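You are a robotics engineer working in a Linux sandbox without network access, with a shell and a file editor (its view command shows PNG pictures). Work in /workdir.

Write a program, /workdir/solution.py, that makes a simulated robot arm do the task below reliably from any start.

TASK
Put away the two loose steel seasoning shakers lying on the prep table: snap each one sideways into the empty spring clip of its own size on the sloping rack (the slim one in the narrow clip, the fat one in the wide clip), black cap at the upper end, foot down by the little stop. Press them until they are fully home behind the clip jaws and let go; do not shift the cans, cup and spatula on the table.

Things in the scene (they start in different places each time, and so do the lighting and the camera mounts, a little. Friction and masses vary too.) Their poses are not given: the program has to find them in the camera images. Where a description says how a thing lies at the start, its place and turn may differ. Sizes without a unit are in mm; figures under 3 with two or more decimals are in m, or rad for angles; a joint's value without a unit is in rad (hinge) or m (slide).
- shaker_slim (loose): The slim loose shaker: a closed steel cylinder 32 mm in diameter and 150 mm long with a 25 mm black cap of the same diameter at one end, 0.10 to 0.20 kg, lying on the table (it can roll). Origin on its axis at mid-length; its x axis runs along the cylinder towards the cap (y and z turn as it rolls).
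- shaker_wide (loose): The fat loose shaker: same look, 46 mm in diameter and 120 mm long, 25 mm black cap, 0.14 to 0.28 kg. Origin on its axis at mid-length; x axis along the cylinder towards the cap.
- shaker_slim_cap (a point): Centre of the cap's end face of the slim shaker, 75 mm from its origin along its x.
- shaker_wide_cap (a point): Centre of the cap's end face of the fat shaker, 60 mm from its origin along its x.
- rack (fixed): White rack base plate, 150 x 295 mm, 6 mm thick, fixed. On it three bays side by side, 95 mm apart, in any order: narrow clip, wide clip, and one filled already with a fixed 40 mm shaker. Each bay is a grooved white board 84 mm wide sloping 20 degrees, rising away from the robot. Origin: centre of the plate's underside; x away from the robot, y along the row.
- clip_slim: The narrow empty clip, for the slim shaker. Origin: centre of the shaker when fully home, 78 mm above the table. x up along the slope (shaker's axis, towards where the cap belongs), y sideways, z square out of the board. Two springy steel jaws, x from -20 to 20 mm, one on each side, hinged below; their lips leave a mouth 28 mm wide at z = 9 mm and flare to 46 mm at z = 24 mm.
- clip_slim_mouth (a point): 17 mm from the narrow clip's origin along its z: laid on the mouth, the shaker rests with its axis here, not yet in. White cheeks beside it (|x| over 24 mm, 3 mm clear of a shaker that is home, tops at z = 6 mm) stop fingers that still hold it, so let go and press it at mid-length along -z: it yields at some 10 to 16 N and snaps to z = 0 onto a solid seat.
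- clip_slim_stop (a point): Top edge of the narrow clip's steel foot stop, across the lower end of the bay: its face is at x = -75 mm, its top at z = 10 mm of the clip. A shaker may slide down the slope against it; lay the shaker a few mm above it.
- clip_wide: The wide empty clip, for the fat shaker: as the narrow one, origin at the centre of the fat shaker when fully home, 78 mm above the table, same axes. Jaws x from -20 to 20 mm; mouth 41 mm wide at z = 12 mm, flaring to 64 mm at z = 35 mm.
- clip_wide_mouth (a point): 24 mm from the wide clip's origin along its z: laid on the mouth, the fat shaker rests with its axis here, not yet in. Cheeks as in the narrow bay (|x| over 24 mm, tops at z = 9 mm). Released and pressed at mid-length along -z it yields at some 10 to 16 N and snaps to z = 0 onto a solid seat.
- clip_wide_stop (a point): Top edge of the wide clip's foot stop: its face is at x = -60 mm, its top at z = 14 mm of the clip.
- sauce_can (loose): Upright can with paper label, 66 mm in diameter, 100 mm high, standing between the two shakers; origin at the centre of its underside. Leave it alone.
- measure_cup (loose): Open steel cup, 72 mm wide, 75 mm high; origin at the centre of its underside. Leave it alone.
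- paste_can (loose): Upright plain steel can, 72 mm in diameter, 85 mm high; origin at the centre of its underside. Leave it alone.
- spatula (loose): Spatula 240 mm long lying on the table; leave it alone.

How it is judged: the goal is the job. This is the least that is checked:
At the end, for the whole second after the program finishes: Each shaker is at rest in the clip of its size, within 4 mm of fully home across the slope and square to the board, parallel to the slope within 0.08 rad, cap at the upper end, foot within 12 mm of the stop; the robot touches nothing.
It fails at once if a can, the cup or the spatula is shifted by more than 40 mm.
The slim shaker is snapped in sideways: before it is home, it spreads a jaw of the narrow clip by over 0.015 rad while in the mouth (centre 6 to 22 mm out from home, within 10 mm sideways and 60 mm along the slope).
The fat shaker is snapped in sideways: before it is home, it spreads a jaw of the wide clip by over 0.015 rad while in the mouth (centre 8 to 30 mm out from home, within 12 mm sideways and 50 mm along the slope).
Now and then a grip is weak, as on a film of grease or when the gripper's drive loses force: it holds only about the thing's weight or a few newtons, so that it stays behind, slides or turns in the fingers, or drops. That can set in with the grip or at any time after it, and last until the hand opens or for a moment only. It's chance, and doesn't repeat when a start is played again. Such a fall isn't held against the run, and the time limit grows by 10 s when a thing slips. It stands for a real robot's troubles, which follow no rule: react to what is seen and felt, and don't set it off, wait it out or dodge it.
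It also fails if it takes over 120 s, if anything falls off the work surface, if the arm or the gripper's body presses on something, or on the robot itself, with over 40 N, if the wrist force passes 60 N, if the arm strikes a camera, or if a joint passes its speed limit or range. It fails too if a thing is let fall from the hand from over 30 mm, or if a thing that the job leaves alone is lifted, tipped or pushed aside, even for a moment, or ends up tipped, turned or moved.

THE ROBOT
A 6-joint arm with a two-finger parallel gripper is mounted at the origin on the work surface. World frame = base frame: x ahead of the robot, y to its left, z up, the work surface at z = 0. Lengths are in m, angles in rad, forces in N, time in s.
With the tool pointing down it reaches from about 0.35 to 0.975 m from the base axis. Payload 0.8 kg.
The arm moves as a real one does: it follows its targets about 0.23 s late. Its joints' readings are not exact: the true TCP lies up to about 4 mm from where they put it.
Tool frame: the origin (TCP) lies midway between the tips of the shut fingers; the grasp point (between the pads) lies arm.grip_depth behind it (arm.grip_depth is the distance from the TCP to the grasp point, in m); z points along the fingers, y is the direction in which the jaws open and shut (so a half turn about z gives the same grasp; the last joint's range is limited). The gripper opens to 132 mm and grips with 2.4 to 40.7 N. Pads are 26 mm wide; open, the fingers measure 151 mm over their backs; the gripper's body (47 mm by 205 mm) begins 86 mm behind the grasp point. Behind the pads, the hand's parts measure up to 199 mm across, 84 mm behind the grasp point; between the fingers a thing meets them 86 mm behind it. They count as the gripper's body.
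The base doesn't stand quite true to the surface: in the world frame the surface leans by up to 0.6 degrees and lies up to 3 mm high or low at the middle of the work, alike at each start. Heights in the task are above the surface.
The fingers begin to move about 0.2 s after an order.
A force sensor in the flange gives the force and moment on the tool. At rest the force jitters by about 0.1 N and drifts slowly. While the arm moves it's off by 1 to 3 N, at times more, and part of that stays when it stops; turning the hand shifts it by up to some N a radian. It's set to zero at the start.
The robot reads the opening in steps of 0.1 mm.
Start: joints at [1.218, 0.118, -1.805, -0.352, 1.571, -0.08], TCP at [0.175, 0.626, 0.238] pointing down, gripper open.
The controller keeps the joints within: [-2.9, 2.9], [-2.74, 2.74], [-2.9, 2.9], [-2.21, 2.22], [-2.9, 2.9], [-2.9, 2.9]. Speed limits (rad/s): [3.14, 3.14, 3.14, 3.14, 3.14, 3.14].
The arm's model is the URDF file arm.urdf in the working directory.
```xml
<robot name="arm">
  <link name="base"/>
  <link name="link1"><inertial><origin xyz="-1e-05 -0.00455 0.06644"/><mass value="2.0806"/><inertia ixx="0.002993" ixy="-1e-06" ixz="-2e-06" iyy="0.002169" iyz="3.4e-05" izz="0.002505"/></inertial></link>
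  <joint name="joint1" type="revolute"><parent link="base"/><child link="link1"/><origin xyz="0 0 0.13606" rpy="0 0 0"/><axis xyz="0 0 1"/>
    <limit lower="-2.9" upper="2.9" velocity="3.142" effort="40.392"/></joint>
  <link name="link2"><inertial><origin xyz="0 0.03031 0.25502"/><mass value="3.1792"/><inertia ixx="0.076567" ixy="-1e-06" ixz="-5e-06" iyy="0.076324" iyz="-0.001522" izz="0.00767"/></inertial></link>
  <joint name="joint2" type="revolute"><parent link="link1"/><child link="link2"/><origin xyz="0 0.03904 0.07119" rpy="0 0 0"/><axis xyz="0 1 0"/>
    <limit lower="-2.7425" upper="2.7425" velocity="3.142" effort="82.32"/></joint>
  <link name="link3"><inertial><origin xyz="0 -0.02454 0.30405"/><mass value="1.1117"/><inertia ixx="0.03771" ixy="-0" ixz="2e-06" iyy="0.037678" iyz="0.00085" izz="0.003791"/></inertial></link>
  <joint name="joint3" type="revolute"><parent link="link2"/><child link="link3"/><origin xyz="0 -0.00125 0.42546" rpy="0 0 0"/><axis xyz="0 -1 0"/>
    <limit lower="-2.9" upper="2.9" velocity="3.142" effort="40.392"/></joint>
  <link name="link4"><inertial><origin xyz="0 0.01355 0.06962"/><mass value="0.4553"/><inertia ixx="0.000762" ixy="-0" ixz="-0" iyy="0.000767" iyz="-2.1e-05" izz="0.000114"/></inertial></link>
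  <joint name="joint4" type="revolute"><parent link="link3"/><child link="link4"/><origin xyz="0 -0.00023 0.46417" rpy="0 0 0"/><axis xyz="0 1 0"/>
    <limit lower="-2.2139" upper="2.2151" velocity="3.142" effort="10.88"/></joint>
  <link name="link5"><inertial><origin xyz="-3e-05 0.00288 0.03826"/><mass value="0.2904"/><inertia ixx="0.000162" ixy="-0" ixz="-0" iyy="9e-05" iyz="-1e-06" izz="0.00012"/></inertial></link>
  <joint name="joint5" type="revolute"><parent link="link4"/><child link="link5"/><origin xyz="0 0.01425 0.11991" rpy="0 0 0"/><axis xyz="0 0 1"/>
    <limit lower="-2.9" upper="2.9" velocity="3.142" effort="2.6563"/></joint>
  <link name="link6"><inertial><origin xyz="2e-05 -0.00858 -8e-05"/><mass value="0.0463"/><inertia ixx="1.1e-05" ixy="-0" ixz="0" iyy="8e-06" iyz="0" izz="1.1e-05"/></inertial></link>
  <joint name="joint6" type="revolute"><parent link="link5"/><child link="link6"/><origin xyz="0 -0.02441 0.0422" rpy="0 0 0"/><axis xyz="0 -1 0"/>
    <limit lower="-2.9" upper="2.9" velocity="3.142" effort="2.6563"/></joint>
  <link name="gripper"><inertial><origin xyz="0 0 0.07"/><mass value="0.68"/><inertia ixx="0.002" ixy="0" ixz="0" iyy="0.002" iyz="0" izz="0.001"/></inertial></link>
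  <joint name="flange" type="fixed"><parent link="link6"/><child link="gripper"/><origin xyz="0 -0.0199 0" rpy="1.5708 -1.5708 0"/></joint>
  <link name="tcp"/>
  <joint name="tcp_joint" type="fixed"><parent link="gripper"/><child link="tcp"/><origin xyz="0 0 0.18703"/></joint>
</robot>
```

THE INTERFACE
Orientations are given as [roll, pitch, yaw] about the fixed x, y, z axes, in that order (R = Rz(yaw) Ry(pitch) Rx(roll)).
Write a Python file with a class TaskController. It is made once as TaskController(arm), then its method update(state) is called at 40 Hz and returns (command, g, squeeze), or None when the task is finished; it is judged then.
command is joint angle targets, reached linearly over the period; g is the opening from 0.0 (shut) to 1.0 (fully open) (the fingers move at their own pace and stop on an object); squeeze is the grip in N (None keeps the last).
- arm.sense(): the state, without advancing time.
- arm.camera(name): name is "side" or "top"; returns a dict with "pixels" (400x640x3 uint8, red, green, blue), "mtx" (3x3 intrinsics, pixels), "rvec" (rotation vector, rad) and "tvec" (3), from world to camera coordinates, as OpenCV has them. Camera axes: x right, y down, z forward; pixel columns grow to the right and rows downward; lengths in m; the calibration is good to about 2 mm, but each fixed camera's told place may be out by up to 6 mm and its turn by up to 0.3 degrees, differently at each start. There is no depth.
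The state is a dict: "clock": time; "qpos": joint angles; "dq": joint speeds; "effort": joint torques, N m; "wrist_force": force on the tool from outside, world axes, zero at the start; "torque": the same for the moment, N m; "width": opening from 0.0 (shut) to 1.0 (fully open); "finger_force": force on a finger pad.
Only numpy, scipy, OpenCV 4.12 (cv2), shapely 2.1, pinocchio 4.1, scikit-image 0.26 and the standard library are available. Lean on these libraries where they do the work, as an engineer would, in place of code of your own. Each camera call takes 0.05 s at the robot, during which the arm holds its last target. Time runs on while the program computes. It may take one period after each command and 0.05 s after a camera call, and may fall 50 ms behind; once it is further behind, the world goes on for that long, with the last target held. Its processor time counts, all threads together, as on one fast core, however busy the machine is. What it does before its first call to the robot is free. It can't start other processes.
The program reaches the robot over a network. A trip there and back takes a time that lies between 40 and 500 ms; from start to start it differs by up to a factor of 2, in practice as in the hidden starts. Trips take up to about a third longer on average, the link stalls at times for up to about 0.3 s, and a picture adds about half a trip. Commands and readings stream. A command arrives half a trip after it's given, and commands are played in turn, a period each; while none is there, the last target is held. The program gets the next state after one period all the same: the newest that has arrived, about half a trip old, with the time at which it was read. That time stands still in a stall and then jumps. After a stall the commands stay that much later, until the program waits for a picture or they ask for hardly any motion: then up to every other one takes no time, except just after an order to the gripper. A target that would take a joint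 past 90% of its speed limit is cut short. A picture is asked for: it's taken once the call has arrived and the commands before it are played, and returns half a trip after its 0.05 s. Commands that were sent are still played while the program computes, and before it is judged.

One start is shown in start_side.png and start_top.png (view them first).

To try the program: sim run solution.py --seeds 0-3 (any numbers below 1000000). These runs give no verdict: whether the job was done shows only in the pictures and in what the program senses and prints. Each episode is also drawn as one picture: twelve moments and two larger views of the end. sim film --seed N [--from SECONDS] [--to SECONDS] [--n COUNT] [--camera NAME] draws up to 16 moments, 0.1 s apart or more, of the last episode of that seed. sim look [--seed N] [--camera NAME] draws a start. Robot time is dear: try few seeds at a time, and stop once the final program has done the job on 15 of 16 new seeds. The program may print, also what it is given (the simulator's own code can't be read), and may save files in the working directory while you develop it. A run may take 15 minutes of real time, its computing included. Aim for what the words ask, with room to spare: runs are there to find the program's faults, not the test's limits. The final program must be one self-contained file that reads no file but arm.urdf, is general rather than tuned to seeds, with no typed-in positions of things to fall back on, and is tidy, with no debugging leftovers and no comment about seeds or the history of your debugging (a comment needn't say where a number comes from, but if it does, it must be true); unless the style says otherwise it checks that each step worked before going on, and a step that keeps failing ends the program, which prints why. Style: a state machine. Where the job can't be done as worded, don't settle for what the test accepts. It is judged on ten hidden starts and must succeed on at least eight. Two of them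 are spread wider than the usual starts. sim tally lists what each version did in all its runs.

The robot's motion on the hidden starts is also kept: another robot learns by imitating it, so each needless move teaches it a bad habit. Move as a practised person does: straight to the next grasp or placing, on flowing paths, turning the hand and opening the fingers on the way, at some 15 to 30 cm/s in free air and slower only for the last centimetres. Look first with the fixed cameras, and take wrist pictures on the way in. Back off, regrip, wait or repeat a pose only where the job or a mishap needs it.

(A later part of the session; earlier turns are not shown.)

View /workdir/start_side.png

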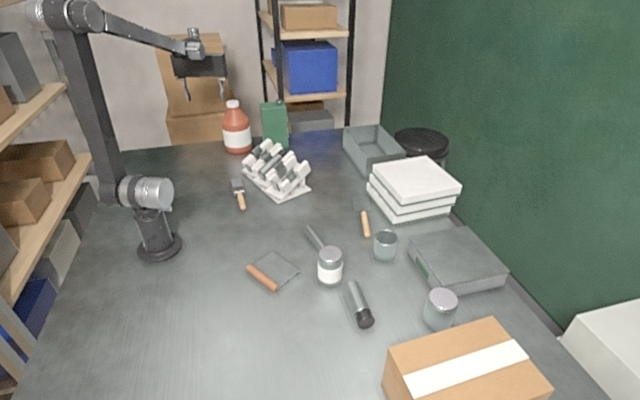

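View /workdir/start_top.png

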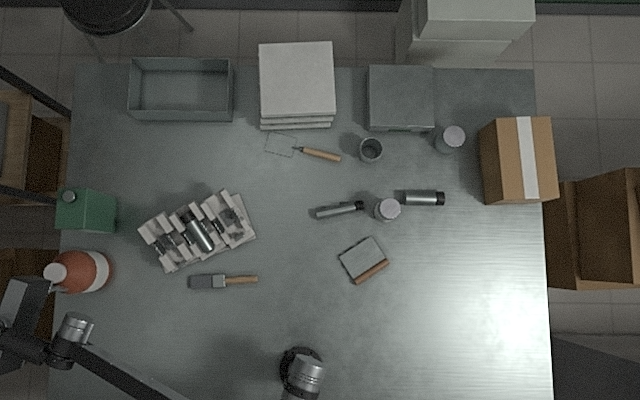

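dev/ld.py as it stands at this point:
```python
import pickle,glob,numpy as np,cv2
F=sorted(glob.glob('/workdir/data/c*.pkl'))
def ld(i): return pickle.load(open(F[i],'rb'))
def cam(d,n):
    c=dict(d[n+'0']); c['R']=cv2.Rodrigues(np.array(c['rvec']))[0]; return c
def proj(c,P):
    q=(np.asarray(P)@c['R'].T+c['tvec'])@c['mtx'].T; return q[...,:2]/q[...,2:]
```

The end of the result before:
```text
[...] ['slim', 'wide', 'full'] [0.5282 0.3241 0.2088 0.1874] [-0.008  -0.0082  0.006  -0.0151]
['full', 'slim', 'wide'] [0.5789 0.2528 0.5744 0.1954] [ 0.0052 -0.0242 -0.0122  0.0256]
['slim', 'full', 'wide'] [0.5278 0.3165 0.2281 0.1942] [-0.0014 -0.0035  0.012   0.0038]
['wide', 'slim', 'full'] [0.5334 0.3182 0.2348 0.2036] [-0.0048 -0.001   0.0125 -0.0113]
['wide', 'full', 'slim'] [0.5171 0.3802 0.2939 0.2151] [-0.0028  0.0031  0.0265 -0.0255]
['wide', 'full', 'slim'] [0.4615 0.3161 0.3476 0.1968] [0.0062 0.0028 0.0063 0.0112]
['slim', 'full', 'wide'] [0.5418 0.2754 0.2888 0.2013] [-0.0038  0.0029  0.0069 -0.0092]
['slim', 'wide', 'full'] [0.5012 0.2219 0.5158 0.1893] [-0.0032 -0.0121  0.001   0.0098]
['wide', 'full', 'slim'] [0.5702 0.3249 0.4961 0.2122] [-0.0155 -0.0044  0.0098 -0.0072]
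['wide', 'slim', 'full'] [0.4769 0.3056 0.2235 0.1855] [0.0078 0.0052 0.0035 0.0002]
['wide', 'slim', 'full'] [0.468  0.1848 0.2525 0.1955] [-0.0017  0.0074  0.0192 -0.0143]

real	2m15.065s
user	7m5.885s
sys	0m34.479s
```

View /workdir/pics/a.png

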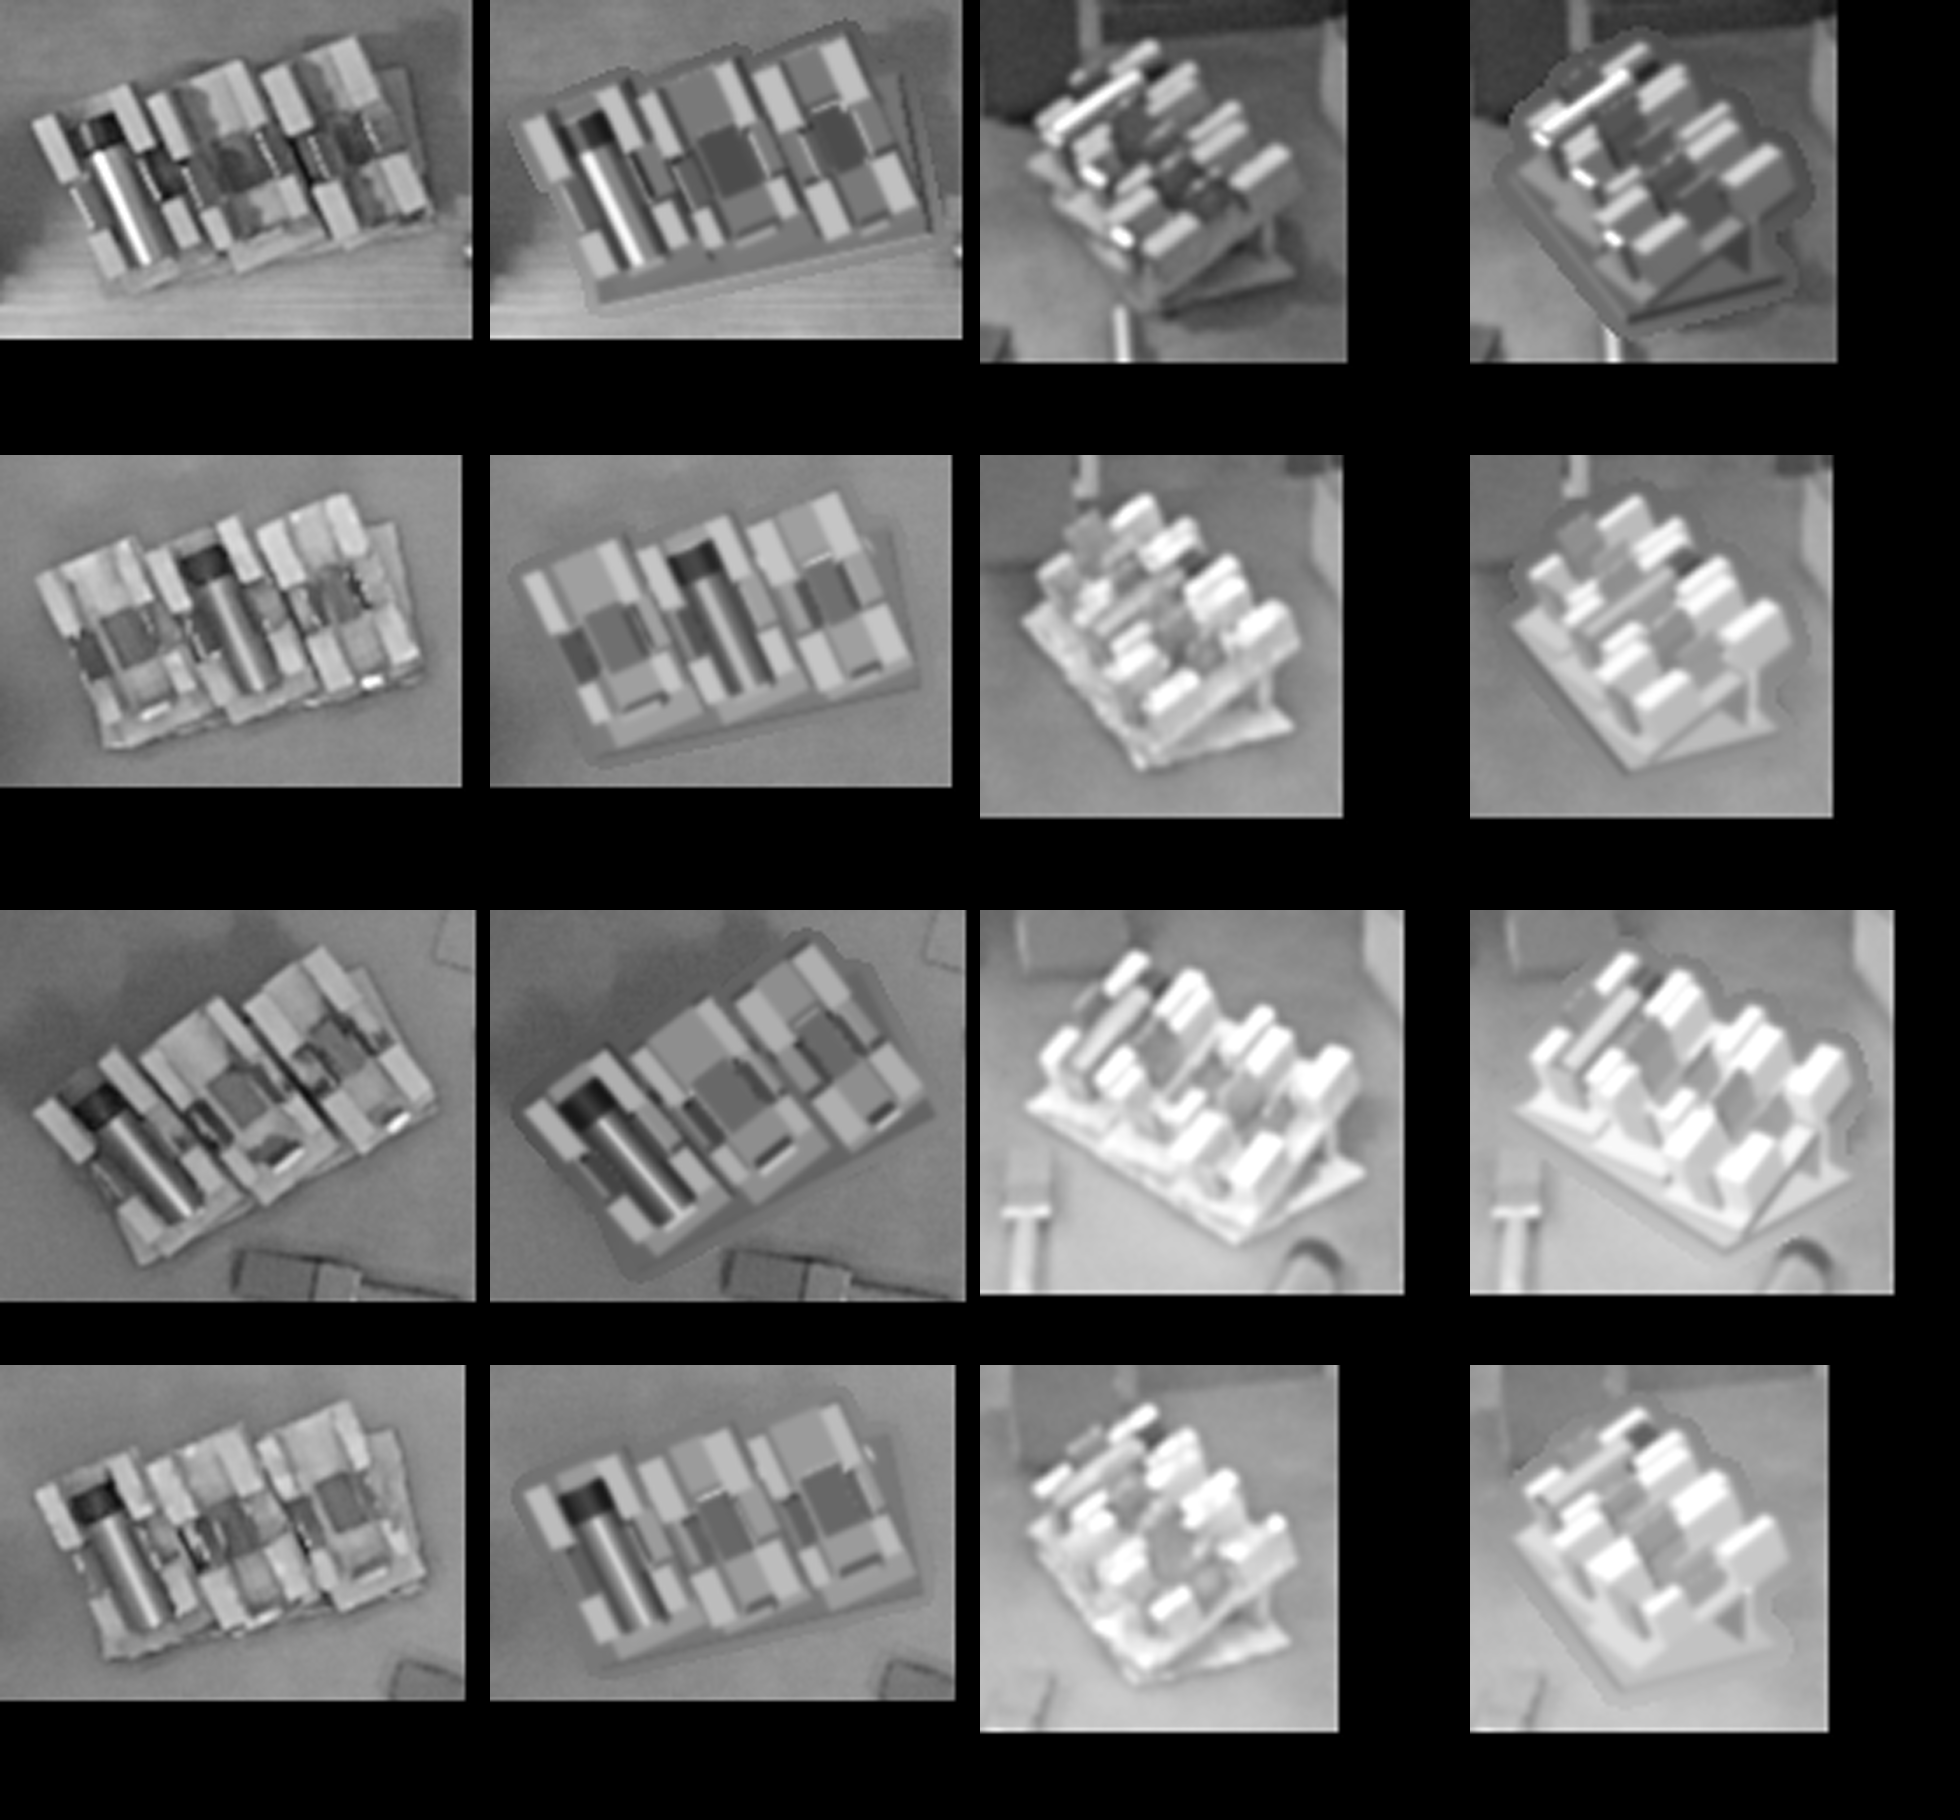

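```bash
cd /workdir/dev; cat > head.py <<'E'
"""Snap two loose shakers into the spring clips of a sloping rack.

Two fixed cameras find the rack, the shakers and the things to keep clear of.
A state machine then takes each shaker off-centre (so that the fingers miss the
clip's jaws), lays it on its clip, lets go and presses it home by feel.
"""
import itertools
from dataclasses import dataclass

import cv2
import numpy as np
import pinocchio as pin
from scipy.interpolate import BSpline
from scipy.optimize import least_squares
from shapely.geometry import MultiPoint, Point, Polygon
from skimage.feature import peak_local_max

cv2.setNumThreads(1)


@dataclass(frozen=True)
class Size:
    """A shaker and its clip; heights are along the clip's z."""
    name: str
    radius: float
    half: float      # half the length
    mouth: float     # height of the axis when laid on the mouth


SLIM = Size("slim", 0.016, 0.075, 0.017)
WIDE = Size("wide", 0.023, 0.060, 0.024)
FILLED = Size("filled", 0.020, 0.065, 0.021)
CAP = 0.025
SLOPE = np.radians(20)
BAY_PITCH = 0.095
BAY_HEIGHT = 0.078
BAY_TWIST = 0.19         # turn of the bays against the plate: the fit's first guess
CANS = ((0.033, 0.100), (0.036, 0.085), (0.036, 0.075))   # radius, height
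FLANGE = (0.063, 0.008)  # radius and thickness of the robot's foot plate
REACH = (0.25, 1.0)      # where things are looked for, from the base axis


# ---------------------------------------------------------------- geometry

def pose(xyz=(0, 0, 0), roll=0.0, pitch=0.0, yaw=0.0):
    T = np.eye(4)
    T[:3, :3] = pin.rpy.rpyToMatrix(float(roll), float(pitch), float(yaw))
    T[:3, 3] = xyz
    return T


def apply(T, points):
    return np.asarray(points) @ T[:3, :3].T + T[:3, 3]


def grid(xs, ys, z):
    x, y = np.meshgrid(xs, ys, indexing="ij")
    return np.dstack([x, y, np.full(x.shape, z)])


def ring(radius, z, count=48):
    a = np.linspace(0, 2 * np.pi, count, endpoint=False)
    return np.c_[radius * np.cos(a), radius * np.sin(a), np.full(count, z)]


class Solid:
    """A box, or the cylinder along x that fits in it."""

    def __init__(self, name, x, y, z, frame=np.eye(4), cylinder=False):
        self.name, self.frame, self.cylinder = name, frame, cylinder
        self.lo, self.hi = np.sort([x, y, z], axis=1).T
        self.corners = apply(frame, list(itertools.product(x, y, z)))

    def hit(self, origin, rays):
        """Distance along each ray, and which face (or strip of the barrel) it meets."""
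        a, b = (self.lo - origin) / rays, (self.hi - origin) / rays
        near, far = np.minimum(a, b), np.maximum(a, b)
        if not self.cylinder:
            t = near.max(-1)
            return np.where(t < far.min(-1), t, np.inf), near.argmax(-1)
        (_, oy, oz), dy, dz, radius = origin, rays[..., 1], rays[..., 2], self.hi[1]
        norm = np.hypot(dy, dz)
        across = (oy * dz - oz * dy) / norm / radius
        middle = -(oy * dy + oz * dz) / norm ** 2
        chord = radius * np.sqrt(np.maximum(1 - across ** 2, 0)) / norm
        t = np.maximum(middle - chord, near[..., 0])
        strip = 1 + np.clip((across + 1) * 3.5, 0, 6).astype(int)
        return (np.where(t < np.minimum(middle + chord, far[..., 0]), t, np.inf),
                np.where(t > near[..., 0], strip, 0))


def shaker_solids(size):
    r = (-size.radius, size.radius)
    return [Solid("body", (-size.half, size.half - CAP), r, r, cylinder=True),
            Solid("cap", (size.half - CAP, size.half), r, r, cylinder=True)]


def bay_solids(size):
    r, half, floor = size.radius, size.half, -0.032
    solids = [Solid("board", (-0.088, 0.08), (-0.042, 0.042), (floor - 0.008, floor)),
              Solid("post", (0.04, 0.05), (-0.035, 0.035), (-0.072, -0.02), pose(pitch=SLOPE)),
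              Solid("seat", (-0.022, 0.022), (-0.7 * r, 0.7 * r), (floor, -r)),
              Solid("stop", (-half - 0.005, -half), (-0.75 * r, 0.75 * r), (floor, 0.62 * r))]
    jaw = ((r, floor), (r, 0), (0.88 * r, 0.54 * r), (1.41 * r, 1.51 * r))
    for side in (-1, 1):
        for x in ((0.024, 0.08), (-half, -0.024)):
            solids.append(Solid("cheek", x, (side * (r + 0.003), side * 0.042), (floor, 0.38 * r)))
        for name, (y0, z0), (y1, z1) in zip(("jaw", "jaw", "flare"), jaw, jaw[1:]):
            frame = pose((0, side * (y0 + 0.001), z0), roll=np.arctan2(z1 - z0, side * (y1 - y0)))
            solids.append(Solid(f"{name}{side}", (-0.02, 0.02), (0, np.hypot(y1 - y0, z1 - z0)),
                                (-0.001, 0.001), frame))
    return solids + (shaker_solids(size) if size is FILLED else [])


PLATE = [Solid("plate", (-0.075, 0.075), (-0.1475, 0.1475), (0, 0.006))]
BAYS = {size: bay_solids(size) for size in (SLIM, WIDE, FILLED)}
SHAKERS = {size: shaker_solids(size) for size in (SLIM, WIDE)}


# A model maps a few pose parameters to a list of (solids, frame).

def rack_model(order):
    def model(p):
        plate = pose((p[0], p[1], 0), yaw=p[2])
        return [(PLATE, plate)] + [
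            (BAYS[size], plate @ pose((0, (i - 1) * BAY_PITCH, BAY_HEIGHT), pitch=-SLOPE, yaw=p[3]))
            for i, size in enumerate(order)]
    return model


def lying_model(size):
    r = size.radius
    shadows = [Solid(f"shadow{y}", (-size.half, size.half), (y * r, (y + 1) * r), (-r - 1e-4, -r))
               for y in (-2, -1, 0, 1)]
    return lambda p: [(SHAKERS[size] + shadows, pose((p[0], p[1], r), yaw=p[2]))]


def corners(parts):
    return np.vstack([apply(T, np.vstack([s.corners for s in solids])) for solids, T in parts])


# ------------------------------------------------------------------ vision

class View:
    """One picture, in log brightness, with the camera's pose against the table."""
    OVERSAMPLE = 3

    def __init__(self, shot, correction=np.eye(4)):
        self.rgb, self.K = shot["pixels"], np.asarray(shot["mtx"])
        told = pose(np.ravel(shot["tvec"]))
        told[:3, :3] = cv2.Rodrigues(np.asarray(shot["rvec"], float))[0]
        self.T = correction @ told @ TABLE
        self.grey = np.log(cv2.GaussianBlur(self.rgb.astype("f4").mean(2), (0, 0), 0.6) + 20)

    def project(self, points, correction=np.eye(4)):
        q = apply(correction @ self.T, points) @ self.K.T
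        return q[..., :2] / q[..., 2:]

    def pick(self, uv, image=None):
        image = self.grey if image is None else image
        values = cv2.remap(image, uv.reshape(-1, uv.shape[-2], 2).astype("f4"), None,
                           cv2.INTER_LINEAR, borderMode=cv2.BORDER_REPLICATE)
        return values.reshape(uv.shape[:-1] + image.shape[2:])

    def sample(self, points, image=None):
        return self.pick(self.project(points), image)

    def render(self, parts, us, vs, blur):
        """How much of each pixel each visible face covers; the background comes first."""
        n = self.OVERSAMPLE
        u, v = np.meshgrid(*(a[0] + (np.arange(len(a) * n) + 0.5) / n - 0.5 for a in (us, vs)))
        rays = np.dstack([u, v, np.ones_like(u)]) @ np.linalg.inv(self.K).T
        depth, label, names = np.full(u.shape, np.inf), np.zeros(u.shape, int), {}
        for solids, T in parts:
            for solid in solids:
                uv = (self.project(apply(T, solid.corners)) - (us[0], vs[0]) + 0.5) * n
                (u0, v0), (u1, v1) = np.maximum([uv.min(0), uv.max(0) + 1], 0).astype(int)
                box = np.s_[v0:v1, u0:u1]
                M = np.linalg.inv(self.T @ T @ solid.frame)
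                t, face = solid.hit(M[:3, 3], rays[box] @ M[:3, :3].T)
                nearer = t < depth[box]
                depth[box][nearer] = t[nearer]
                label[box][nearer] = 1 + 8 * names.setdefault(solid.name, len(names)) + face[nearer]
        shown = np.union1d([0], np.flatnonzero(np.bincount(label.ravel())))
        layers = (cv2.resize((label == i).astype("f4"), (len(us), len(vs)), interpolation=cv2.INTER_AREA)
                  for i in shown)
        return np.dstack([cv2.GaussianBlur(layer, (0, 0), blur) for layer in layers])

    def fit(self, model, p, blurs, margin=3):
        """Align a model, each face free in brightness. Returns the pose and the unexplained share."""
        p = np.array(p, float)
        for blur in blurs:
            parts = model(p)
            marks = self.project(corners(parts))
            us, vs = (np.arange(int(lo) - margin - 4, int(hi) + margin + 6)
                      for lo, hi in zip(marks.min(0), marks.max(0)))
            cover = self.render(parts, us, vs, blur)
            near = cv2.dilate((cover[..., 0] < 0.5).astype("u1"), np.ones((2 * margin + 1,) * 2)) > 0
            if not near.any():
                return p, 1.0
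            u, v = np.meshgrid(us, vs)
            basis = np.dstack([cover, cover[..., 0] * (u - u.mean()) / 50, cover[..., 0] * (v - v.mean()) / 50])
            B = basis[near]
            solve = np.linalg.solve(B.T @ B + 0.01 * np.eye(B.shape[1]), B.T)
            pixels = np.c_[u[near], v[near], np.ones(len(B))]
            spread = pixels @ np.linalg.pinv(np.c_[marks, np.ones(len(marks))])
            flow = np.array([spread @ (self.project(corners(model(p + d))) - marks) / 1e-4
                             for d in 1e-4 * np.eye(len(p))])
            image = cv2.GaussianBlur(self.grey, (0, 0), np.sqrt(max(blur ** 2 - 0.64, 0.01)))
            step = np.zeros(len(p))
            for _ in range(5):
                seen = self.pick(pixels[:, :2] + np.tensordot(step, flow, 1), image)
                seen = seen - seen.mean()
                drawn = basis @ (solve @ seen)
                error = seen - drawn[near]
                dv, du = np.gradient(drawn)
                J = (flow[..., 0] * du[near] + flow[..., 1] * dv[near]).T
                J -= B @ (solve @ J)
                weight = 1 / np.hypot(1, error / (2 * error.std() + 1e-6))
                step -= np.linalg.lstsq(J * weight[:, None], error * weight, rcond=None)[0]
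            if np.abs(np.tensordot(step, flow, 1)).max() > 25:
                return p, 1.0
            p += step
        return p, error.var() / (seen.var() + 1e-9)


def table_grid(step, z):
    return grid(np.arange(0.1, REACH[1], step), np.arange(-0.8, 0.8, step), z)


def find_flange(view):
    """Pixel at which the base's origin really shows, from the dark rim of its foot plate."""
    radius, thickness = FLANGE
    rim = MultiPoint(view.project(np.vstack([ring(radius, 0), ring(radius, thickness)]))).convex_hull
    edge = np.array([rim.exterior.interpolate(s, normalized=True).coords[0] for s in np.arange(0, 1, 0.01)])
    along = np.roll(edge, 1, 0) - np.roll(edge, -1, 0)
    out = along[:, ::-1] * (1, -1) / np.linalg.norm(along, axis=1, keepdims=True)
    out *= np.sign(np.sum(out * (edge - edge.mean(0))))
    origin = view.project(np.zeros(3))
    up = view.project(np.array([0, 0, 0.1])) - origin
    free = out @ up < 0.6 * np.linalg.norm(up)     # the column hides the rest
    edge, out = edge[free], out[free]
    shifts = grid(*[np.arange(-7, 7.1, 0.2)] * 2, 0).reshape(-1, 1, 3)[..., :2]
    rise = view.pick(edge + shifts + 0.8 * out) - view.pick(edge + shifts - 0.8 * out)
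    return origin + shifts[np.tanh(rise / 0.5).sum(1).argmax(), 0]


def find_rack(top, side):
    """The bays' order and the rack's pose in each view, or None."""
    step, reach = 0.004, 40
    points = table_grid(step, BAY_HEIGHT + 0.007)
    image = top.sample(points)
    image = cv2.GaussianBlur(image, (0, 0), 1) - cv2.GaussianBlur(image, (0, 0), 10)
    cells = grid(*[np.arange(-reach, reach + 1) * step] * 2, 0)
    guesses = []
    for yaw, filled in itertools.product(np.arange(-1.2, 1.3, 0.1), range(3)):
        template, mask = np.zeros((2,) + cells.shape[:2], "f4")
        for i in range(3):
            bay = pose(yaw=yaw) @ pose((0, (i - 1) * BAY_PITCH, 0), yaw=BAY_TWIST)
            x, y = apply(np.linalg.inv(bay), cells)[..., :2].transpose(2, 0, 1)
            shade = np.where(abs(x) < 0.022, -1, np.where(abs(y) > 0.022, 1, 0.2))
            if i == filled:
                shade = np.where((abs(y) < 0.021) & (x < 0.06), np.where(x > 0.036, -2.5, -0.4), shade)
            template += shade * ((x > -0.064) & (x < 0.074) & (abs(y) < 0.042))
        match = cv2.matchTemplate(image, cv2.GaussianBlur(template, (0, 0), 1), cv2.TM_CCOEFF_NORMED)
        _, score, _, (col, row) = cv2.minMaxLoc(match)
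        guesses.append((score, filled, (*points[row + reach, col + reach, :2], yaw, BAY_TWIST)))
    for _, filled, guess in sorted(guesses, reverse=True)[:6]:
        fits = []
        for order in ([SLIM, WIDE], [WIDE, SLIM]):
            order.insert(filled, FILLED)
            model = rack_model(order)
            from_top, top_error = top.fit(model, guess, (1.0,) if fits else (1.8, 1.0))
            from_side, side_error = side.fit(model, fits[0][3] if fits else from_top,
                                             (1.0,) if fits else (1.8, 1.0))
            fits.append((top_error + side_error, order, from_top, from_side))
            guess = from_top
        error, order, from_top, from_side = min(fits, key=lambda f: f[0])
        DBG.append([round(f[0],3) for f in fits])
        if error < 0.8:
            model = rack_model(order)
            return order, [top.fit(model, from_top, (0.8,))[0], side.fit(model, from_side, (0.8,))[0]]
    return None


def correct_cameras(views, flanges, order, rack_poses):
    """Small turns and shifts of both cameras that make them agree on the base and the rack."""
    model = rack_model(order)

    def bays(p):
        return np.array([T[:3, 3] for _, T in model(p)[1:]])

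    def correction(x):
        return pose(x[:3] * 0.003, *(x[3:] * 0.0026))

    seen = [view.project(bays(p)) for view, p in zip(views, rack_poses)]
    twist = np.mean([p[3] for p in rack_poses])

    def residuals(x):
        rack, terms = bays((*x[12:], twist)), [x[:12]]
        for view, flange, pixels, c in zip(views, flanges, seen, (x[:6], x[6:12])):
            terms.append((view.project(np.zeros(3), correction(c)) - flange) / 0.3)
            terms.append((view.project(rack, correction(c)) - pixels).ravel() / 0.4)
        return np.concatenate(terms)

    x = least_squares(residuals, np.r_[np.zeros(12), rack_poses[0][:3]], loss="soft_l1", f_scale=2).x
    DBG.append(residuals(x).round(1))
    heading = np.mean([p[2] + p[3] for p in rack_poses])
    return [correction(x[:6]), correction(x[6:12])], np.r_[x[12:], heading - x[14]]


def cap_contrast(view, size, T):
    """How much darker the cap is than the body, for a shaker at pose T."""
    eye = np.linalg.inv(view.T @ T)[:3, 3] * (0, 1, 1)
    facing = np.arctan2(eye[2], eye[1]) + np.linspace(-0.8, 0.8, 7)
    x, a = np.meshgrid(size.half - np.r_[0.007, 0.012, 0.017, 0.035, 0.045, 0.055], facing)
    grey = view.sample(apply(T, np.dstack([x, size.radius * np.cos(a), size.radius * np.sin(a)])))
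    return np.median(grey[:, 3:]) - np.median(grey[:, :3])


def find_shakers(views, sizes, keep_out):
    """Poses of those of the wanted shakers that show lying on the table."""
    top, side = views
    step = 0.003
    points = table_grid(step, 0.022)
    darkness = []
    for view in views:
        image = view.sample(points)
        around = cv2.morphologyEx(cv2.GaussianBlur(image, (0, 0), 1.5), cv2.MORPH_CLOSE, np.ones((21, 21)))
        darkness.append(around - cv2.GaussianBlur(image, (0, 0), 2.5))
    spots = darkness[0] + 0.5 * np.minimum(darkness[1], darkness[0])
    distance = np.linalg.norm(points[..., :2], axis=2)
    spots[(distance < REACH[0]) | (distance > REACH[1])] = 0
    headings = np.arange(0, 2 * np.pi, np.pi / 36)
    strip = grid(np.linspace(-0.1, -0.02, 16), np.linspace(-0.03, 0.03, 21), 0)
    strips = np.array([apply(pose(yaw=h), strip) for h in headings])
    colour = cv2.blur(np.ptp(top.rgb, axis=2).astype("f4") / (top.rgb.max(2) + 10.0).astype("f4"), (3, 3))
    guesses = []
    for row, col in peak_local_max(spots, min_distance=6, threshold_abs=0.2, num_peaks=60):
        cap = points[row, col]
        if keep_out.contains(Point(cap[:2])):
            continue
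        grey = top.sample(cap + strips)
        slopes = np.diff(grey, axis=2).reshape(len(headings), 2, 8, -1).mean(2)
        streaks = np.sqrt(np.maximum((slopes[:, 0] * slopes[:, 1]).sum(1), 0))
        lighter = grey[:, :, 7:14].mean(2).min(1) - top.sample(cap[None])[0]
        plain = top.sample(cap + strips[:, :, 10], colour).mean(1) < 0.25
        score = np.minimum(streaks, 0.3) * np.clip(lighter, 0, 0.6) * plain + 0.01 * streaks
        guesses.append((score.max(), cap, headings[score.argmax()]))
    found = []
    for score, cap, heading in sorted(guesses, key=lambda g: -g[0])[:6]:
        fits = []
        for size in (SLIM, WIDE):
            model = lying_model(size)
            centre = cap[:2] - (size.half - CAP / 2) * np.array([np.cos(heading), np.sin(heading)])
            p, error = top.fit(model, (*centre, heading), (1.5, 0.8, 0.8))
            q, side_error = side.fit(model, p, (1.0, 0.8))
            T = model(p)[0][1]
            contrast = [cap_contrast(view, size, T) for view in views]
            fits.append((size, p, error, q-p, side_error, contrast))
        found.append((score,fits))
    return found


def find_cans(views):
    """Places of the two cans and the cup, from their round rims: (x, y, radius, height)."""
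    step, rims = 0.003, []
    for radius, height in CANS:
        points = table_grid(step, height)
        x, y = grid(*[np.arange(-15, 16) * step] * 2, 0)[..., :2].transpose(2, 0, 1)
        kernel = np.exp(-((np.hypot(x, y) - radius) / 0.002) ** 2 / 2 - 2j * np.arctan2(y, x))
        kernel /= np.abs(kernel).sum()
        score = 0
        for view, weight in zip(views, (1, 0.7)):
            dx, dy = np.gradient(view.sample(points))
            edges = (dx + 1j * dy) ** 2 / (dx ** 2 + dy ** 2 + 0.03 ** 2)
            score += weight * (cv2.filter2D(edges.real, -1, kernel.real) - cv2.filter2D(edges.imag, -1, kernel.imag))
        rims += [(score[row, col], *points[row, col, :2], radius, height)
                 for row, col in peak_local_max(score, min_distance=8, num_peaks=5)]
    cans = []
    for score, *can in sorted(rims, reverse=True):
        if all(np.hypot(can[0] - other[0], can[1] - other[1]) > 0.06 for other in cans):
            cans.append(can+[score])
    return cans
DBG=[]
TABLE=np.eye(4)
E
cat > t4.py <<'E'
from ld import *
from head import *
import time,sys
np.set_printoptions(precision=3,suppress=True,linewidth=200)
for i in range(len(F)):
    d=ld(i);t=time.process_time();V=[View(d['top0']),View(d['side0'])];DBG.clear()
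    fl=[find_flange(v) for v in V];o,ps=find_rack(*V);t1=time.process_time()
    C,p=correct_cameras(V,fl,o,ps);sh=[f-v.project(np.zeros(3)) for f,v in zip(fl,V)]
    V=[View(d[n],c) for n,c in zip(('top0','side0'),C)]
    ko=MultiPoint(corners(rack_model(o)(p))[:,:2]).convex_hull
    f=find_shakers(V,None,ko);t2=time.process_time()
    print(i,[s.name for s in o],p,ps[0]-p,sh,DBG,round(t1-t,2),round(t2-t1,2))
    for s,fits in f[:4]:
        print('   %.3f'%s,*['| %s %s %.2f %s %.2f %s'%(a.name,b,c,e*1000//1,g,np.round(h,2)) for a,b,c,e,g,h in fits])
    print('   ',np.array(find_cans(V))[:5].tolist().__repr__() and [list(np.round(c,3)[[0,1,3,4]].tolist()) for c in find_cans(V)[:5]])
E
export OMP_NUM_THREADS=1 OPENBLAS_NUM_THREADS=1; python t4.py
```

```text
0 ['slim', 'wide', 'filled'] [0.53  0.325 0.213 0.182] [ 0.006  0.004 -0.001  0.004] [array([-1. , -2.2]), array([-0.8, -0.8])] [[np.float64(0.457), np.float64(0.665)], array([-0.4, -0.8, -0.1,  1. , -0.6, -0.1, -0.4, -0.3,  0.4, -0.3, -0.4,  1.1, -0.2,  0.1,  0.2, -0.1,  0.1,  0.1,  0. ,  0.2,  0.1,  0.9, -0.1, -0.4,  0. , -0.4,  0.2, -0.4])] 0.9 0.99
   0.184 | slim [0.222 0.683 1.659] 0.29 [ 10. -24. 276.] 0.51 [0.57 0.11] | wide [0.231 0.702 1.773] 0.44 [ 5.  0. 58.] 0.60 [0.78 0.2 ]
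   0.184 | slim [ 0.391 -0.39   4.398] 0.20 [0. 3. 9.] 0.16 [0.7  0.78] | wide [ 0.391 -0.401  4.384] 0.07 [ 1. -3.  0.] 0.07 [0.63 0.56]
   0.183 | slim [ 0.565 -0.706  3.199] 0.15 [ 4. -3. 57.] 0.45 [0.57 0.16] | wide [ 0.548 -0.708  3.191] 0.22 [ -2.   1. 139.] 0.34 [0.58 0.01]
   0.175 | slim [0.459 0.063 4.581] 0.09 [-2. -8.  2.] 0.09 [0.61 0.56] | wide [0.454 0.05  4.573] 0.12 [  3. -19.  17.] 0.19 [0.47 0.01]
    [[0.64, -0.413, 0.075, 1.15], [0.469, -0.173, 0.1, 1.049], [0.682, -0.236, 0.075, 0.876], [0.604, 0.241, 0.1, 0.603], [0.277, 0.709, 0.1, 0.595]]
1 ['filled', 'slim', 'wide'] [0.588 0.248 0.572 0.198] [-0.003  0.011  0.001 -0.003] [array([-3.4,  1.2]), array([0.8, 0.6])] [[np.float64(0.374), np.float64(0.577)], array([-1.4,  0.5, -0.1, -0.5, -1.8, -0.2,  0.4,  0.4,  0.1, -0.9,  0.6,  1. ,  0. ,  0. ,  0.3, -0. ,  0.2, -0.1,  0. , -0.1,  0.2,  0.5, -0.2, -0.7, -0.1, -0.3, -0.2,  0. ])] 0.92 0.99
   0.185 | slim [ 0.451 -0.115  1.041] 0.23 [ 9. 14. 60.] 0.25 [0.64 0.21] | wide [ 0.459 -0.102  1.035] 0.08 [-1. -4. 33.] 0.11 [0.61 0.51]
   0.158 | slim [ 0.554 -0.365  4.81 ] 0.07 [-3. -4.  3.] 0.05 [0.6  0.57] | wide [ 0.55  -0.374  4.795] 0.09 [-2. -6. 24.] 0.21 [0.43 0.04]
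   0.137 | slim [0.261 0.616 5.583] 0.51 [ 8. 23. -9.] 0.28 [0.5  0.28] | wide [0.27  0.621 5.717] 0.37 [ 14.  -6. 214.] 0.11 [0.05 0.2 ]
   0.100 | slim [0.173 0.701 5.949] 0.62 [ -9.  49. 272.] 0.15 [ 0.58 -0.33] | wide [0.16  0.701 6.173] 0.53 [-2. 26. 34.] 0.21 [ 0.01 -0.01]
    [[0.673, -0.422, 0.075, 1.095], [0.586, -0.14, 0.1, 1.03], [0.655, -0.233, 0.075, 0.852], [0.277, 0.703, 0.1, 0.644], [0.559, 0.193, 0.075, 0.57]]
2 ['slim', 'filled', 'wide'] [0.537 0.32  0.232 0.191] [-0.003  0.    -0.002  0.005] [array([-0.6,  1. ]), array([-1.4,  0.8])] [[np.float64(0.261), np.float64(0.52)], array([-0.1,  0.4,  0.2, -0.5, -0.1,  0.5, -0.5,  0.3, -0.8,  0.3, -0.7, -1.1,  0.4, -0. , -0.2, -0.1, -0.1, -0. , -0.1, -0. ,  0.1, -0.9, -0. ,  0.5,  0. ,  0.4,  0. ,  0.3])] 0.86 1.01
   0.181 | slim [ 0.506 -0.359  3.848] 0.06 [-1. -3. 25.] 0.07 [0.57 0.42] | wide [ 0.49  -0.361  3.849] 0.07 [  1. -20.  18.] 0.12 [0.42 0.02]
   0.152 | slim [ 0.431 -0.041  5.396] 0.19 [  2.  11. -41.] 0.28 [0.64 0.63] | wide [ 0.443 -0.048  5.381] 0.06 [  0.   0. -31.] 0.21 [0.6 0.5]
   0.145 | slim [0.264 0.603 5.927] 0.55 [  13.   66. -423.] 0.17 [0.51 0.18] | wide [0.28  0.591 5.972] 0.40 [   6.   38. -181.] 0.11 [0.48 0.23]
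   0.108 | slim [0.302 0.602 3.585] 0.58 [-27.  55. 154.] 0.29 [0.59 0.12] | wide [0.284 0.589 3.492] 0.45 [-14.  65. -28.] 0.18 [0.48 0.2 ]
    [[0.673, -0.38, 0.075, 1.112], [0.439, -0.236, 0.1, 1.041], [0.28, 0.7, 0.1, 0.698], [0.673, -0.215, 0.075, 0.64], [0.499, 0.217, 0.075, 0.566]]
3 ['filled', 'wide', 'slim'] [0.441 0.268 0.435 0.194] [ 0.002 -0.003  0.008  0.004] [array([ 1.4, -0.4]), array([1.8, 1. ])] [[np.float64(0.611), np.float64(0.426)], array([ 0.5, -0.3, -0.3,  0.2,  0.6, -0.4,  0.5,  0.6,  0.8, -0.7,  0.8,  0.2, -0.3, -0.2,  0.3,  0.6,  0.1,  0.1, -0.2, -0.4, -0.4,  0.3,  0.7, -0.9,  0.1, -0.2, -0.5,  0.4])] 0.94 0.92
   0.186 | slim [0.804 0.293 4.728] 0.17 [   6.  -28. -183.] 0.48 [ 1.03 -0.11] | wide [0.804 0.276 4.727] 0.18 [  -7.  -25. -168.] 0.42 [ 1.06 -0.17]
   0.185 | slim [ 0.459 -0.385  4.193] 0.09 [3. 2. 6.] 0.05 [0.52 0.38] | wide [ 0.452 -0.393  4.19 ] 0.13 [-2. -3. 16.] 0.21 [0.28 0.58]
   0.183 | slim [ 0.591 -0.139  2.067] 0.21 [ -3.  13. -48.] 0.25 [0.6  0.32] | wide [ 0.584 -0.124  2.077] 0.07 [  1.   3. -64.] 0.10 [0.64 0.48]
   0.173 | slim [0.798 0.448 1.583] 0.17 [  1. -31. 297.] 0.40 [ 0.52 -0.01] | wide [0.803 0.443 1.571] 0.13 [ 18.  11. 464.] 0.34 [ 0.42 -0.02]
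    [[0.691, -0.455, 0.085, 1.061], [0.472, -0.227, 0.1, 0.994], [0.658, -0.218, 0.075, 0.964], [0.283, 0.703, 0.1, 0.648], [0.781, 0.259, 0.1, 0.573]]
4 ['wide', 'slim', 'filled'] [0.531 0.321 0.232 0.205] [ 0.008  0.001 -0.004  0.009] [array([-0.6, -2.8]), array([ 1.8, -0.6])] [[np.float64(0.605), np.float64(0.425)], array([-0.1, -1. ,  0.1,  1.3, -0.1,  0.6,  0.6, -0.3,  0.7,  0.4,  0.6, -0.4,  0.1,  0. , -0. , -0.1, -0. ,  0.1, -0.1,  0.3, -0.5,  0. , -0.1,  0.2,  0.2,  0. ,  0.5, -0.1])] 0.61 0.59
   0.187 | slim [ 0.543 -0.087  0.234] 0.06 [ -2.   5. -31.] 0.05 [0.71 0.71] | wide [ 0.555 -0.083  0.234] 0.12 [ -7. -17. -35.] 0.16 [0.33 0.48]
   0.184 | slim [0.447 0.691 0.077] 0.51 [ 22. -62. 275.] 0.59 [ 0.23 -0.04] | wide [ 0.457  0.7   -0.01 ] 0.35 [-14. -70. 426.] 0.37 [-0.07  0.01]
   0.171 | slim [0.548 0.687 3.953] 0.53 [  -6.  -37. -277.] 0.46 [0.88 0.04] | wide [0.533 0.679 4.091] 0.49 [ 14.  14. 298.] 0.29 [ 0.87 -0.07]
   0.160 | slim [0.278 0.063 1.349] 0.35 [ -2. -12. -19.] 0.20 [ 0.19 -0.17] | wide [0.282 0.078 1.342] 0.31 [ -13.  -12. -108.] 0.32 [ 0.22 -0.38]
    [[0.661, -0.242, 0.075, 1.016], [0.709, -0.458, 0.085, 0.995], [0.511, -0.233, 0.1, 0.974], [0.487, -0.317, 0.1, 0.654], [0.283, 0.7, 0.1, 0.595]]
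5 ['wide', 'filled', 'slim'] [0.522 0.383 0.304 0.202] [ 0.002  0.002 -0.007  0.01 ] [array([-1. , -0.8]), array([-1. , -0.6])] [[np.float64(0.697), np.float64(0.494)], array([-0.3, -0.2,  0.4,  0.3, -0.4,  0.4, -0.3, -0.3, -0.7,  0.7, -0.4, -0.3,  0.2,  0.2, -0.2, -0.5, -0.1, -0.1,  0.1,  0.3,  0.2, -0.3, -0.6,  0.7, -0.1,  0.2,  0.5, -0.2])] 0.73 0.76
   0.188 | slim [0.482 0.002 0.324] 0.06 [ -1.   3. -31.] 0.07 [0.44 0.63] | wide [0.495 0.003 0.322] 0.11 [ -11.  -16. -149.] 0.13 [0.13 0.58]
   0.179 | slim [ 0.363 -0.309  1.164] 0.20 [ 13.   3. -72.] 0.26 [0.45 0.2 ] | wide [ 0.371 -0.295  1.148] 0.12 [ 1.  0. -7.] 0.13 [0.39 0.62]
   0.172 | slim [0.458 0.68  0.523] 0.42 [   9.    7. -276.] 0.57 [-0.41 -0.35] | wide [0.462 0.683 0.16 ] 0.30 [-13.   3. 267.] 0.45 [ 0.04 -0.13]
   0.171 | slim [ 0.167  0.721 -0.009] 0.34 [-4. 47. 13.] 0.09 [ 0.88 -0.41] | wide [ 0.181  0.724 -0.023] 0.22 [-1. 28. -8.] 0.08 [ 0.9 -0.6]
    [[0.445, -0.188, 0.1, 1.116], [0.661, -0.401, 0.075, 1.055], [0.637, -0.224, 0.075, 0.792], [0.505, 0.253, 0.1, 0.625], [0.466, 0.415, 0.075, 0.588]]
6 ['wide', 'filled', 'slim'] [0.47  0.326 0.348 0.197] [-0.002 -0.005 -0.002  0.003] [array([1.8, 0.6]), array([ 1.2, -1. ])] [[np.float64(0.506), np.float64(0.322)], array([ 0.7,  0.3,  0. , -0.3,  0.7, -0.5,  0.5, -0.5,  0.1,  0.3,  0.6,  0.3, -0.2,  0.1, -0.1, -0.3,  0. , -0.1,  0.2,  0.1,  0. ,  0.2, -0.4,  0.2, -0.1, -0.1,  0.2, -0.3])] 0.67 0.65
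   0.106 | slim [0.353 0.686 1.677] 0.32 [  -2.   68. -153.] 0.31 [ 0.48 -0.23] | wide [0.331 0.694 1.515] 0.40 [-13.  33. -41.] 0.23 [ 0.44 -0.01]
   0.103 | slim [0.609 0.06  3.401] 0.05 [-5. -7. 16.] 0.04 [0.48 0.69] | wide [0.592 0.055 3.417] 0.06 [ -8. -28.  -3.] 0.10 [0.34 0.37]
   0.091 | slim [0.302 0.614 3.688] 0.61 [-19.  10.  55.] 0.25 [0.46 0.19] | wide [0.29  0.617 3.57 ] 0.48 [-18.   1.  36.] 0.14 [0.03 0.18]
   0.082 | slim [0.262 0.611 5.91 ] 0.60 [  14.   28. -356.] 0.20 [0.47 0.23] | wide [0.277 0.594 5.973] 0.45 [   5.   22. -120.] 0.10 [0.35 0.26]
    [[0.685, -0.479, 0.075, 0.994], [0.445, -0.167, 0.1, 0.934], [0.274, 0.706, 0.1, 0.835], [0.472, 0.454, 0.1, 0.597], [0.682, -0.374, 0.075, 0.583]]
7 ['slim', 'filled', 'wide'] [0.548 0.283 0.293 0.193] [ 0.    -0.003 -0.     0.01 ] [array([ 1.2, -0.2]), array([-1.4,  0. ])] [[np.float64(0.379), np.float64(0.595)], array([ 0.5, -0. ,  0.2,  0.1,  0.5, -0.2, -0.5, -0.1, -0.5,  0.1, -0.6, -0. , -0.1,  0.1, -0.1, -0.1, -0. , -0.1,  0.1, -0. ,  0.3, -0.1, -0.1,  0.2, -0.1,  0.1, -0. , -0.1])] 0.77 0.82
   0.184 | slim [ 0.571 -0.701  3.201] 0.21 [ -1.   7. 245.] 0.43 [1.1  0.55] | wide [ 0.553 -0.697  3.159] 0.22 [  3.   1. 220.] 0.29 [1.07 0.56]
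   0.168 | slim [ 0.792 -0.211  3.156] 0.45 [ 14.  11. 170.] 0.34 [0.7  0.51] | wide [ 0.772 -0.221  3.198] 0.40 [  6.  10. 551.] 0.36 [0.7  0.63]
   0.164 | slim [ 0.499 -0.272  3.22 ] 0.23 [-1.  0. 39.] 0.36 [0.62 0.55] | wide [ 0.484 -0.279  3.209] 0.10 [-4. -6. 19.] 0.11 [0.57 0.5 ]
   0.150 | slim [ 0.736 -0.286  4.728] 0.31 [  2. -10.  30.] 0.29 [-0.03 -0.06] | wide [ 0.718 -0.278  4.731] 0.43 [  4. -28.  -3.] 0.40 [-0.01 -0.04]
    [[0.682, -0.242, 0.075, 1.019], [0.694, -0.464, 0.075, 0.992], [0.439, -0.173, 0.1, 0.957], [0.28, 0.703, 0.1, 0.725], [0.559, 0.409, 0.1, 0.563]]
8 ['slim', 'wide', 'filled'] [0.506 0.229 0.519 0.191] [ 0.001 -0.001 -0.002 -0.002] [array([ 0.4, -0.6]), array([-0.2,  1.8])] [[np.float64(0.308), np.float64(0.535)], array([ 0.2, -0.2,  0.1,  0.3,  0.2, -0. ,  0. ,  0.8, -0.3, -0.7, -0.1, -0.4, -0.1,  0.1, -0.1, -0.2,  0. , -0. ,  0.1,  0.1,  0. , -0.3, -0.4, -0.1, -0. ,  0. ,  0.3,  0.2])] 0.67 0.7
   0.187 | slim [ 0.519 -0.265  5.238] 0.09 [ -6.  -7. -10.] 0.04 [0.48 0.48] | wide [ 0.522 -0.274  5.246] 0.14 [ -3. -19. -15.] 0.07 [0.48 0.17]
   0.184 | slim [ 0.518 -0.056  0.964] 0.22 [11.  9. 66.] 0.23 [0.68 0.15] | wide [ 0.53  -0.048  0.966] 0.08 [ 0. -5. 44.] 0.14 [0.59 0.38]
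   0.159 | slim [ 0.724 -0.311  1.509] 0.45 [-16.  -1. 305.] 0.49 [ 0.44 -0.25] | wide [ 0.72  -0.274  1.564] 0.43 [-13.  -1.  31.] 0.41 [ 0.08 -0.08]
   0.157 | slim [ 0.312 -0.134  5.415] 0.30 [   4.  -17. -189.] 0.54 [ 0.06 -0.01] | wide [ 0.324 -0.141  5.415] 0.17 [  7. -15. -75.] 0.71 [ 0.03 -0.  ]
    [[0.667, -0.269, 0.075, 0.917], [0.652, -0.428, 0.085, 0.868], [0.373, -0.35, 0.1, 0.862], [0.283, 0.7, 0.1, 0.736], [0.457, 0.196, 0.1, 0.545]]
9 ['wide', 'filled', 'slim'] [0.566 0.327 0.505 0.205] [ 0.009  0.003 -0.002 -0.001] [array([-1.2, -3. ]), array([-1.8, -0.2])] [[np.float64(0.837), np.float64(0.539)], array([-0.4, -1.1,  0.1,  1.4, -0.5,  0.4, -0.8, -0.1,  0.1, -0. , -1. ,  0.1,  0.1,  0. ,  0. , -0. ,  0. ,  0.1, -0. ,  0.3, -0. ,  0.2, -0. ,  0. ,  0.1, -0.1,  0.3, -0.2])] 0.62 0.66
   0.189 | slim [ 0.17   0.728 -0.01 ] 0.28 [-11.  50.  28.] 0.09 [ 0.76 -0.24] | wide [ 0.181  0.725 -0.017] 0.24 [-7. 44.  5.] 0.08 [ 0.87 -0.54]
   0.186 | slim [ 0.537 -0.304  3.639] 0.22 [ -3.   6. -27.] 0.08 [0.23 0.21] | wide [ 0.522 -0.305  3.641] 0.16 [  2. -12. -29.] 0.09 [0.21 0.35]
   0.169 | slim [0.578 0.003 5.222] 0.17 [  4.  13. -16.] 0.32 [0.77 0.04] | wide [ 0.58  -0.011  5.228] 0.08 [  0.  -2. -10.] 0.19 [0.67 0.36]
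   0.138 | slim [0.316 0.652 4.669] 0.45 [-12. -14. 116.] 0.32 [0.16 0.29] | wide [0.302 0.641 4.463] 0.46 [-15. -20. 157.] 0.31 [-0.48 -0.01]
    [[0.655, -0.389, 0.075, 1.007], [0.556, -0.173, 0.1, 0.851], [0.667, -0.23, 0.075, 0.815], [0.583, 0.202, 0.075, 0.605], [0.274, 0.712, 0.075, 0.559]]
10 ['wide', 'slim', 'filled'] [0.491 0.312 0.222 0.186] [-0.007 -0.002 -0.001  0.002] [array([0.6, 2.6]), array([-0.4, -0.4])] [[np.float64(0.483), np.float64(0.346)], array([ 0.3,  1. ,  0.1, -1.2,  0.3,  0. , -0.1, -0.2, -0.6,  0.6, -0.1, -0.4,  0.2, -0. , -0.2, -0.1, -0.1, -0.1,  0. , -0.1,  0.2, -0.5, -0.1,  0.6, -0.1,  0.3, -0.1,  0.1])] 0.92 0.97
   0.166 | slim [0.258 0.61  5.827] 0.62 [  19.   61. -177.] 0.24 [0.34 0.08] | wide [0.277 0.602 6.023] 0.47 [  7.  39. -34.] 0.11 [0.34 0.26]
   0.156 | slim [ 0.436 -0.443  2.93 ] 0.05 [ 0. -3.  5.] 0.08 [0.71 0.44] | wide [ 0.42  -0.436  2.95 ] 0.05 [  1.  -9. -27.] 0.08 [0.51 0.38]
   0.143 | slim [ 0.486 -0.086  3.609] 0.14 [  5.  -1. -35.] 0.16 [0.79 0.42] | wide [ 0.474 -0.097  3.614] 0.05 [  0.  -9. -69.] 0.05 [0.72 0.46]
   0.101 | slim [0.303 0.608 3.358] 0.69 [-17.  12. 211.] 0.28 [0.34 0.08] | wide [0.287 0.614 3.341] 0.50 [-13.  25. 364.] 0.14 [-0.04  0.26]
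    [[0.67, -0.281, 0.075, 0.754], [0.277, 0.703, 0.1, 0.692], [0.637, -0.389, 0.085, 0.676], [0.367, -0.32, 0.1, 0.645], [0.547, 0.325, 0.1, 0.517]]
11 ['wide', 'slim', 'filled'] [0.474 0.187 0.26  0.188] [ 0.002  0.002 -0.007  0.009] [array([-0.6, -0.6]), array([-0.8, -2.6])] [[np.float64(0.565), np.float64(0.377)], array([-0.2, -0.2, -0. ,  0.3, -0.3,  0.2, -0.4, -1.3,  0.2,  0.9, -0.4,  0.7, -0.1,  0. , -0. , -0.4,  0.1,  0. ,  0.1,  0.5,  0.1,  0.7, -0.5,  0.4,  0. , -0.2,  0.5, -0.7])] 0.97 1.06
   0.187 | slim [ 0.542 -0.403  0.62 ] 0.20 [10.  6. 24.] 0.23 [0.67 0.43] | wide [ 0.558 -0.399  0.628] 0.07 [-1. -1. 28.] 0.11 [0.61 0.34]
   0.129 | slim [ 0.802 -0.049  4.789] 0.28 [   1.  -10. -615.] 0.46 [0.55 0.34] | wide [ 0.8   -0.063  4.812] 0.30 [   4.   -1. -645.] 0.39 [0.55 0.14]
   0.111 | slim [ 0.448 -0.092  5.502] 0.11 [  1.   1. -17.] 0.10 [0.47 0.36] | wide [ 0.455 -0.102  5.502] 0.15 [-4. -6. -3.] 0.20 [0.27 0.11]
   0.106 | slim [ 0.756 -0.031  4.772] 0.28 [-3.  8. 12.] 0.24 [0.23 0.24] | wide [ 0.755 -0.043  4.774] 0.24 [ -1.  12. -47.] 0.20 [0.2  0.34]
    [[0.676, -0.416, 0.075, 1.112], [0.517, -0.212, 0.1, 1.045], [0.664, -0.269, 0.075, 0.81], [0.28, 0.7, 0.1, 0.66], [0.526, 0.193, 0.1, 0.606]]
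```

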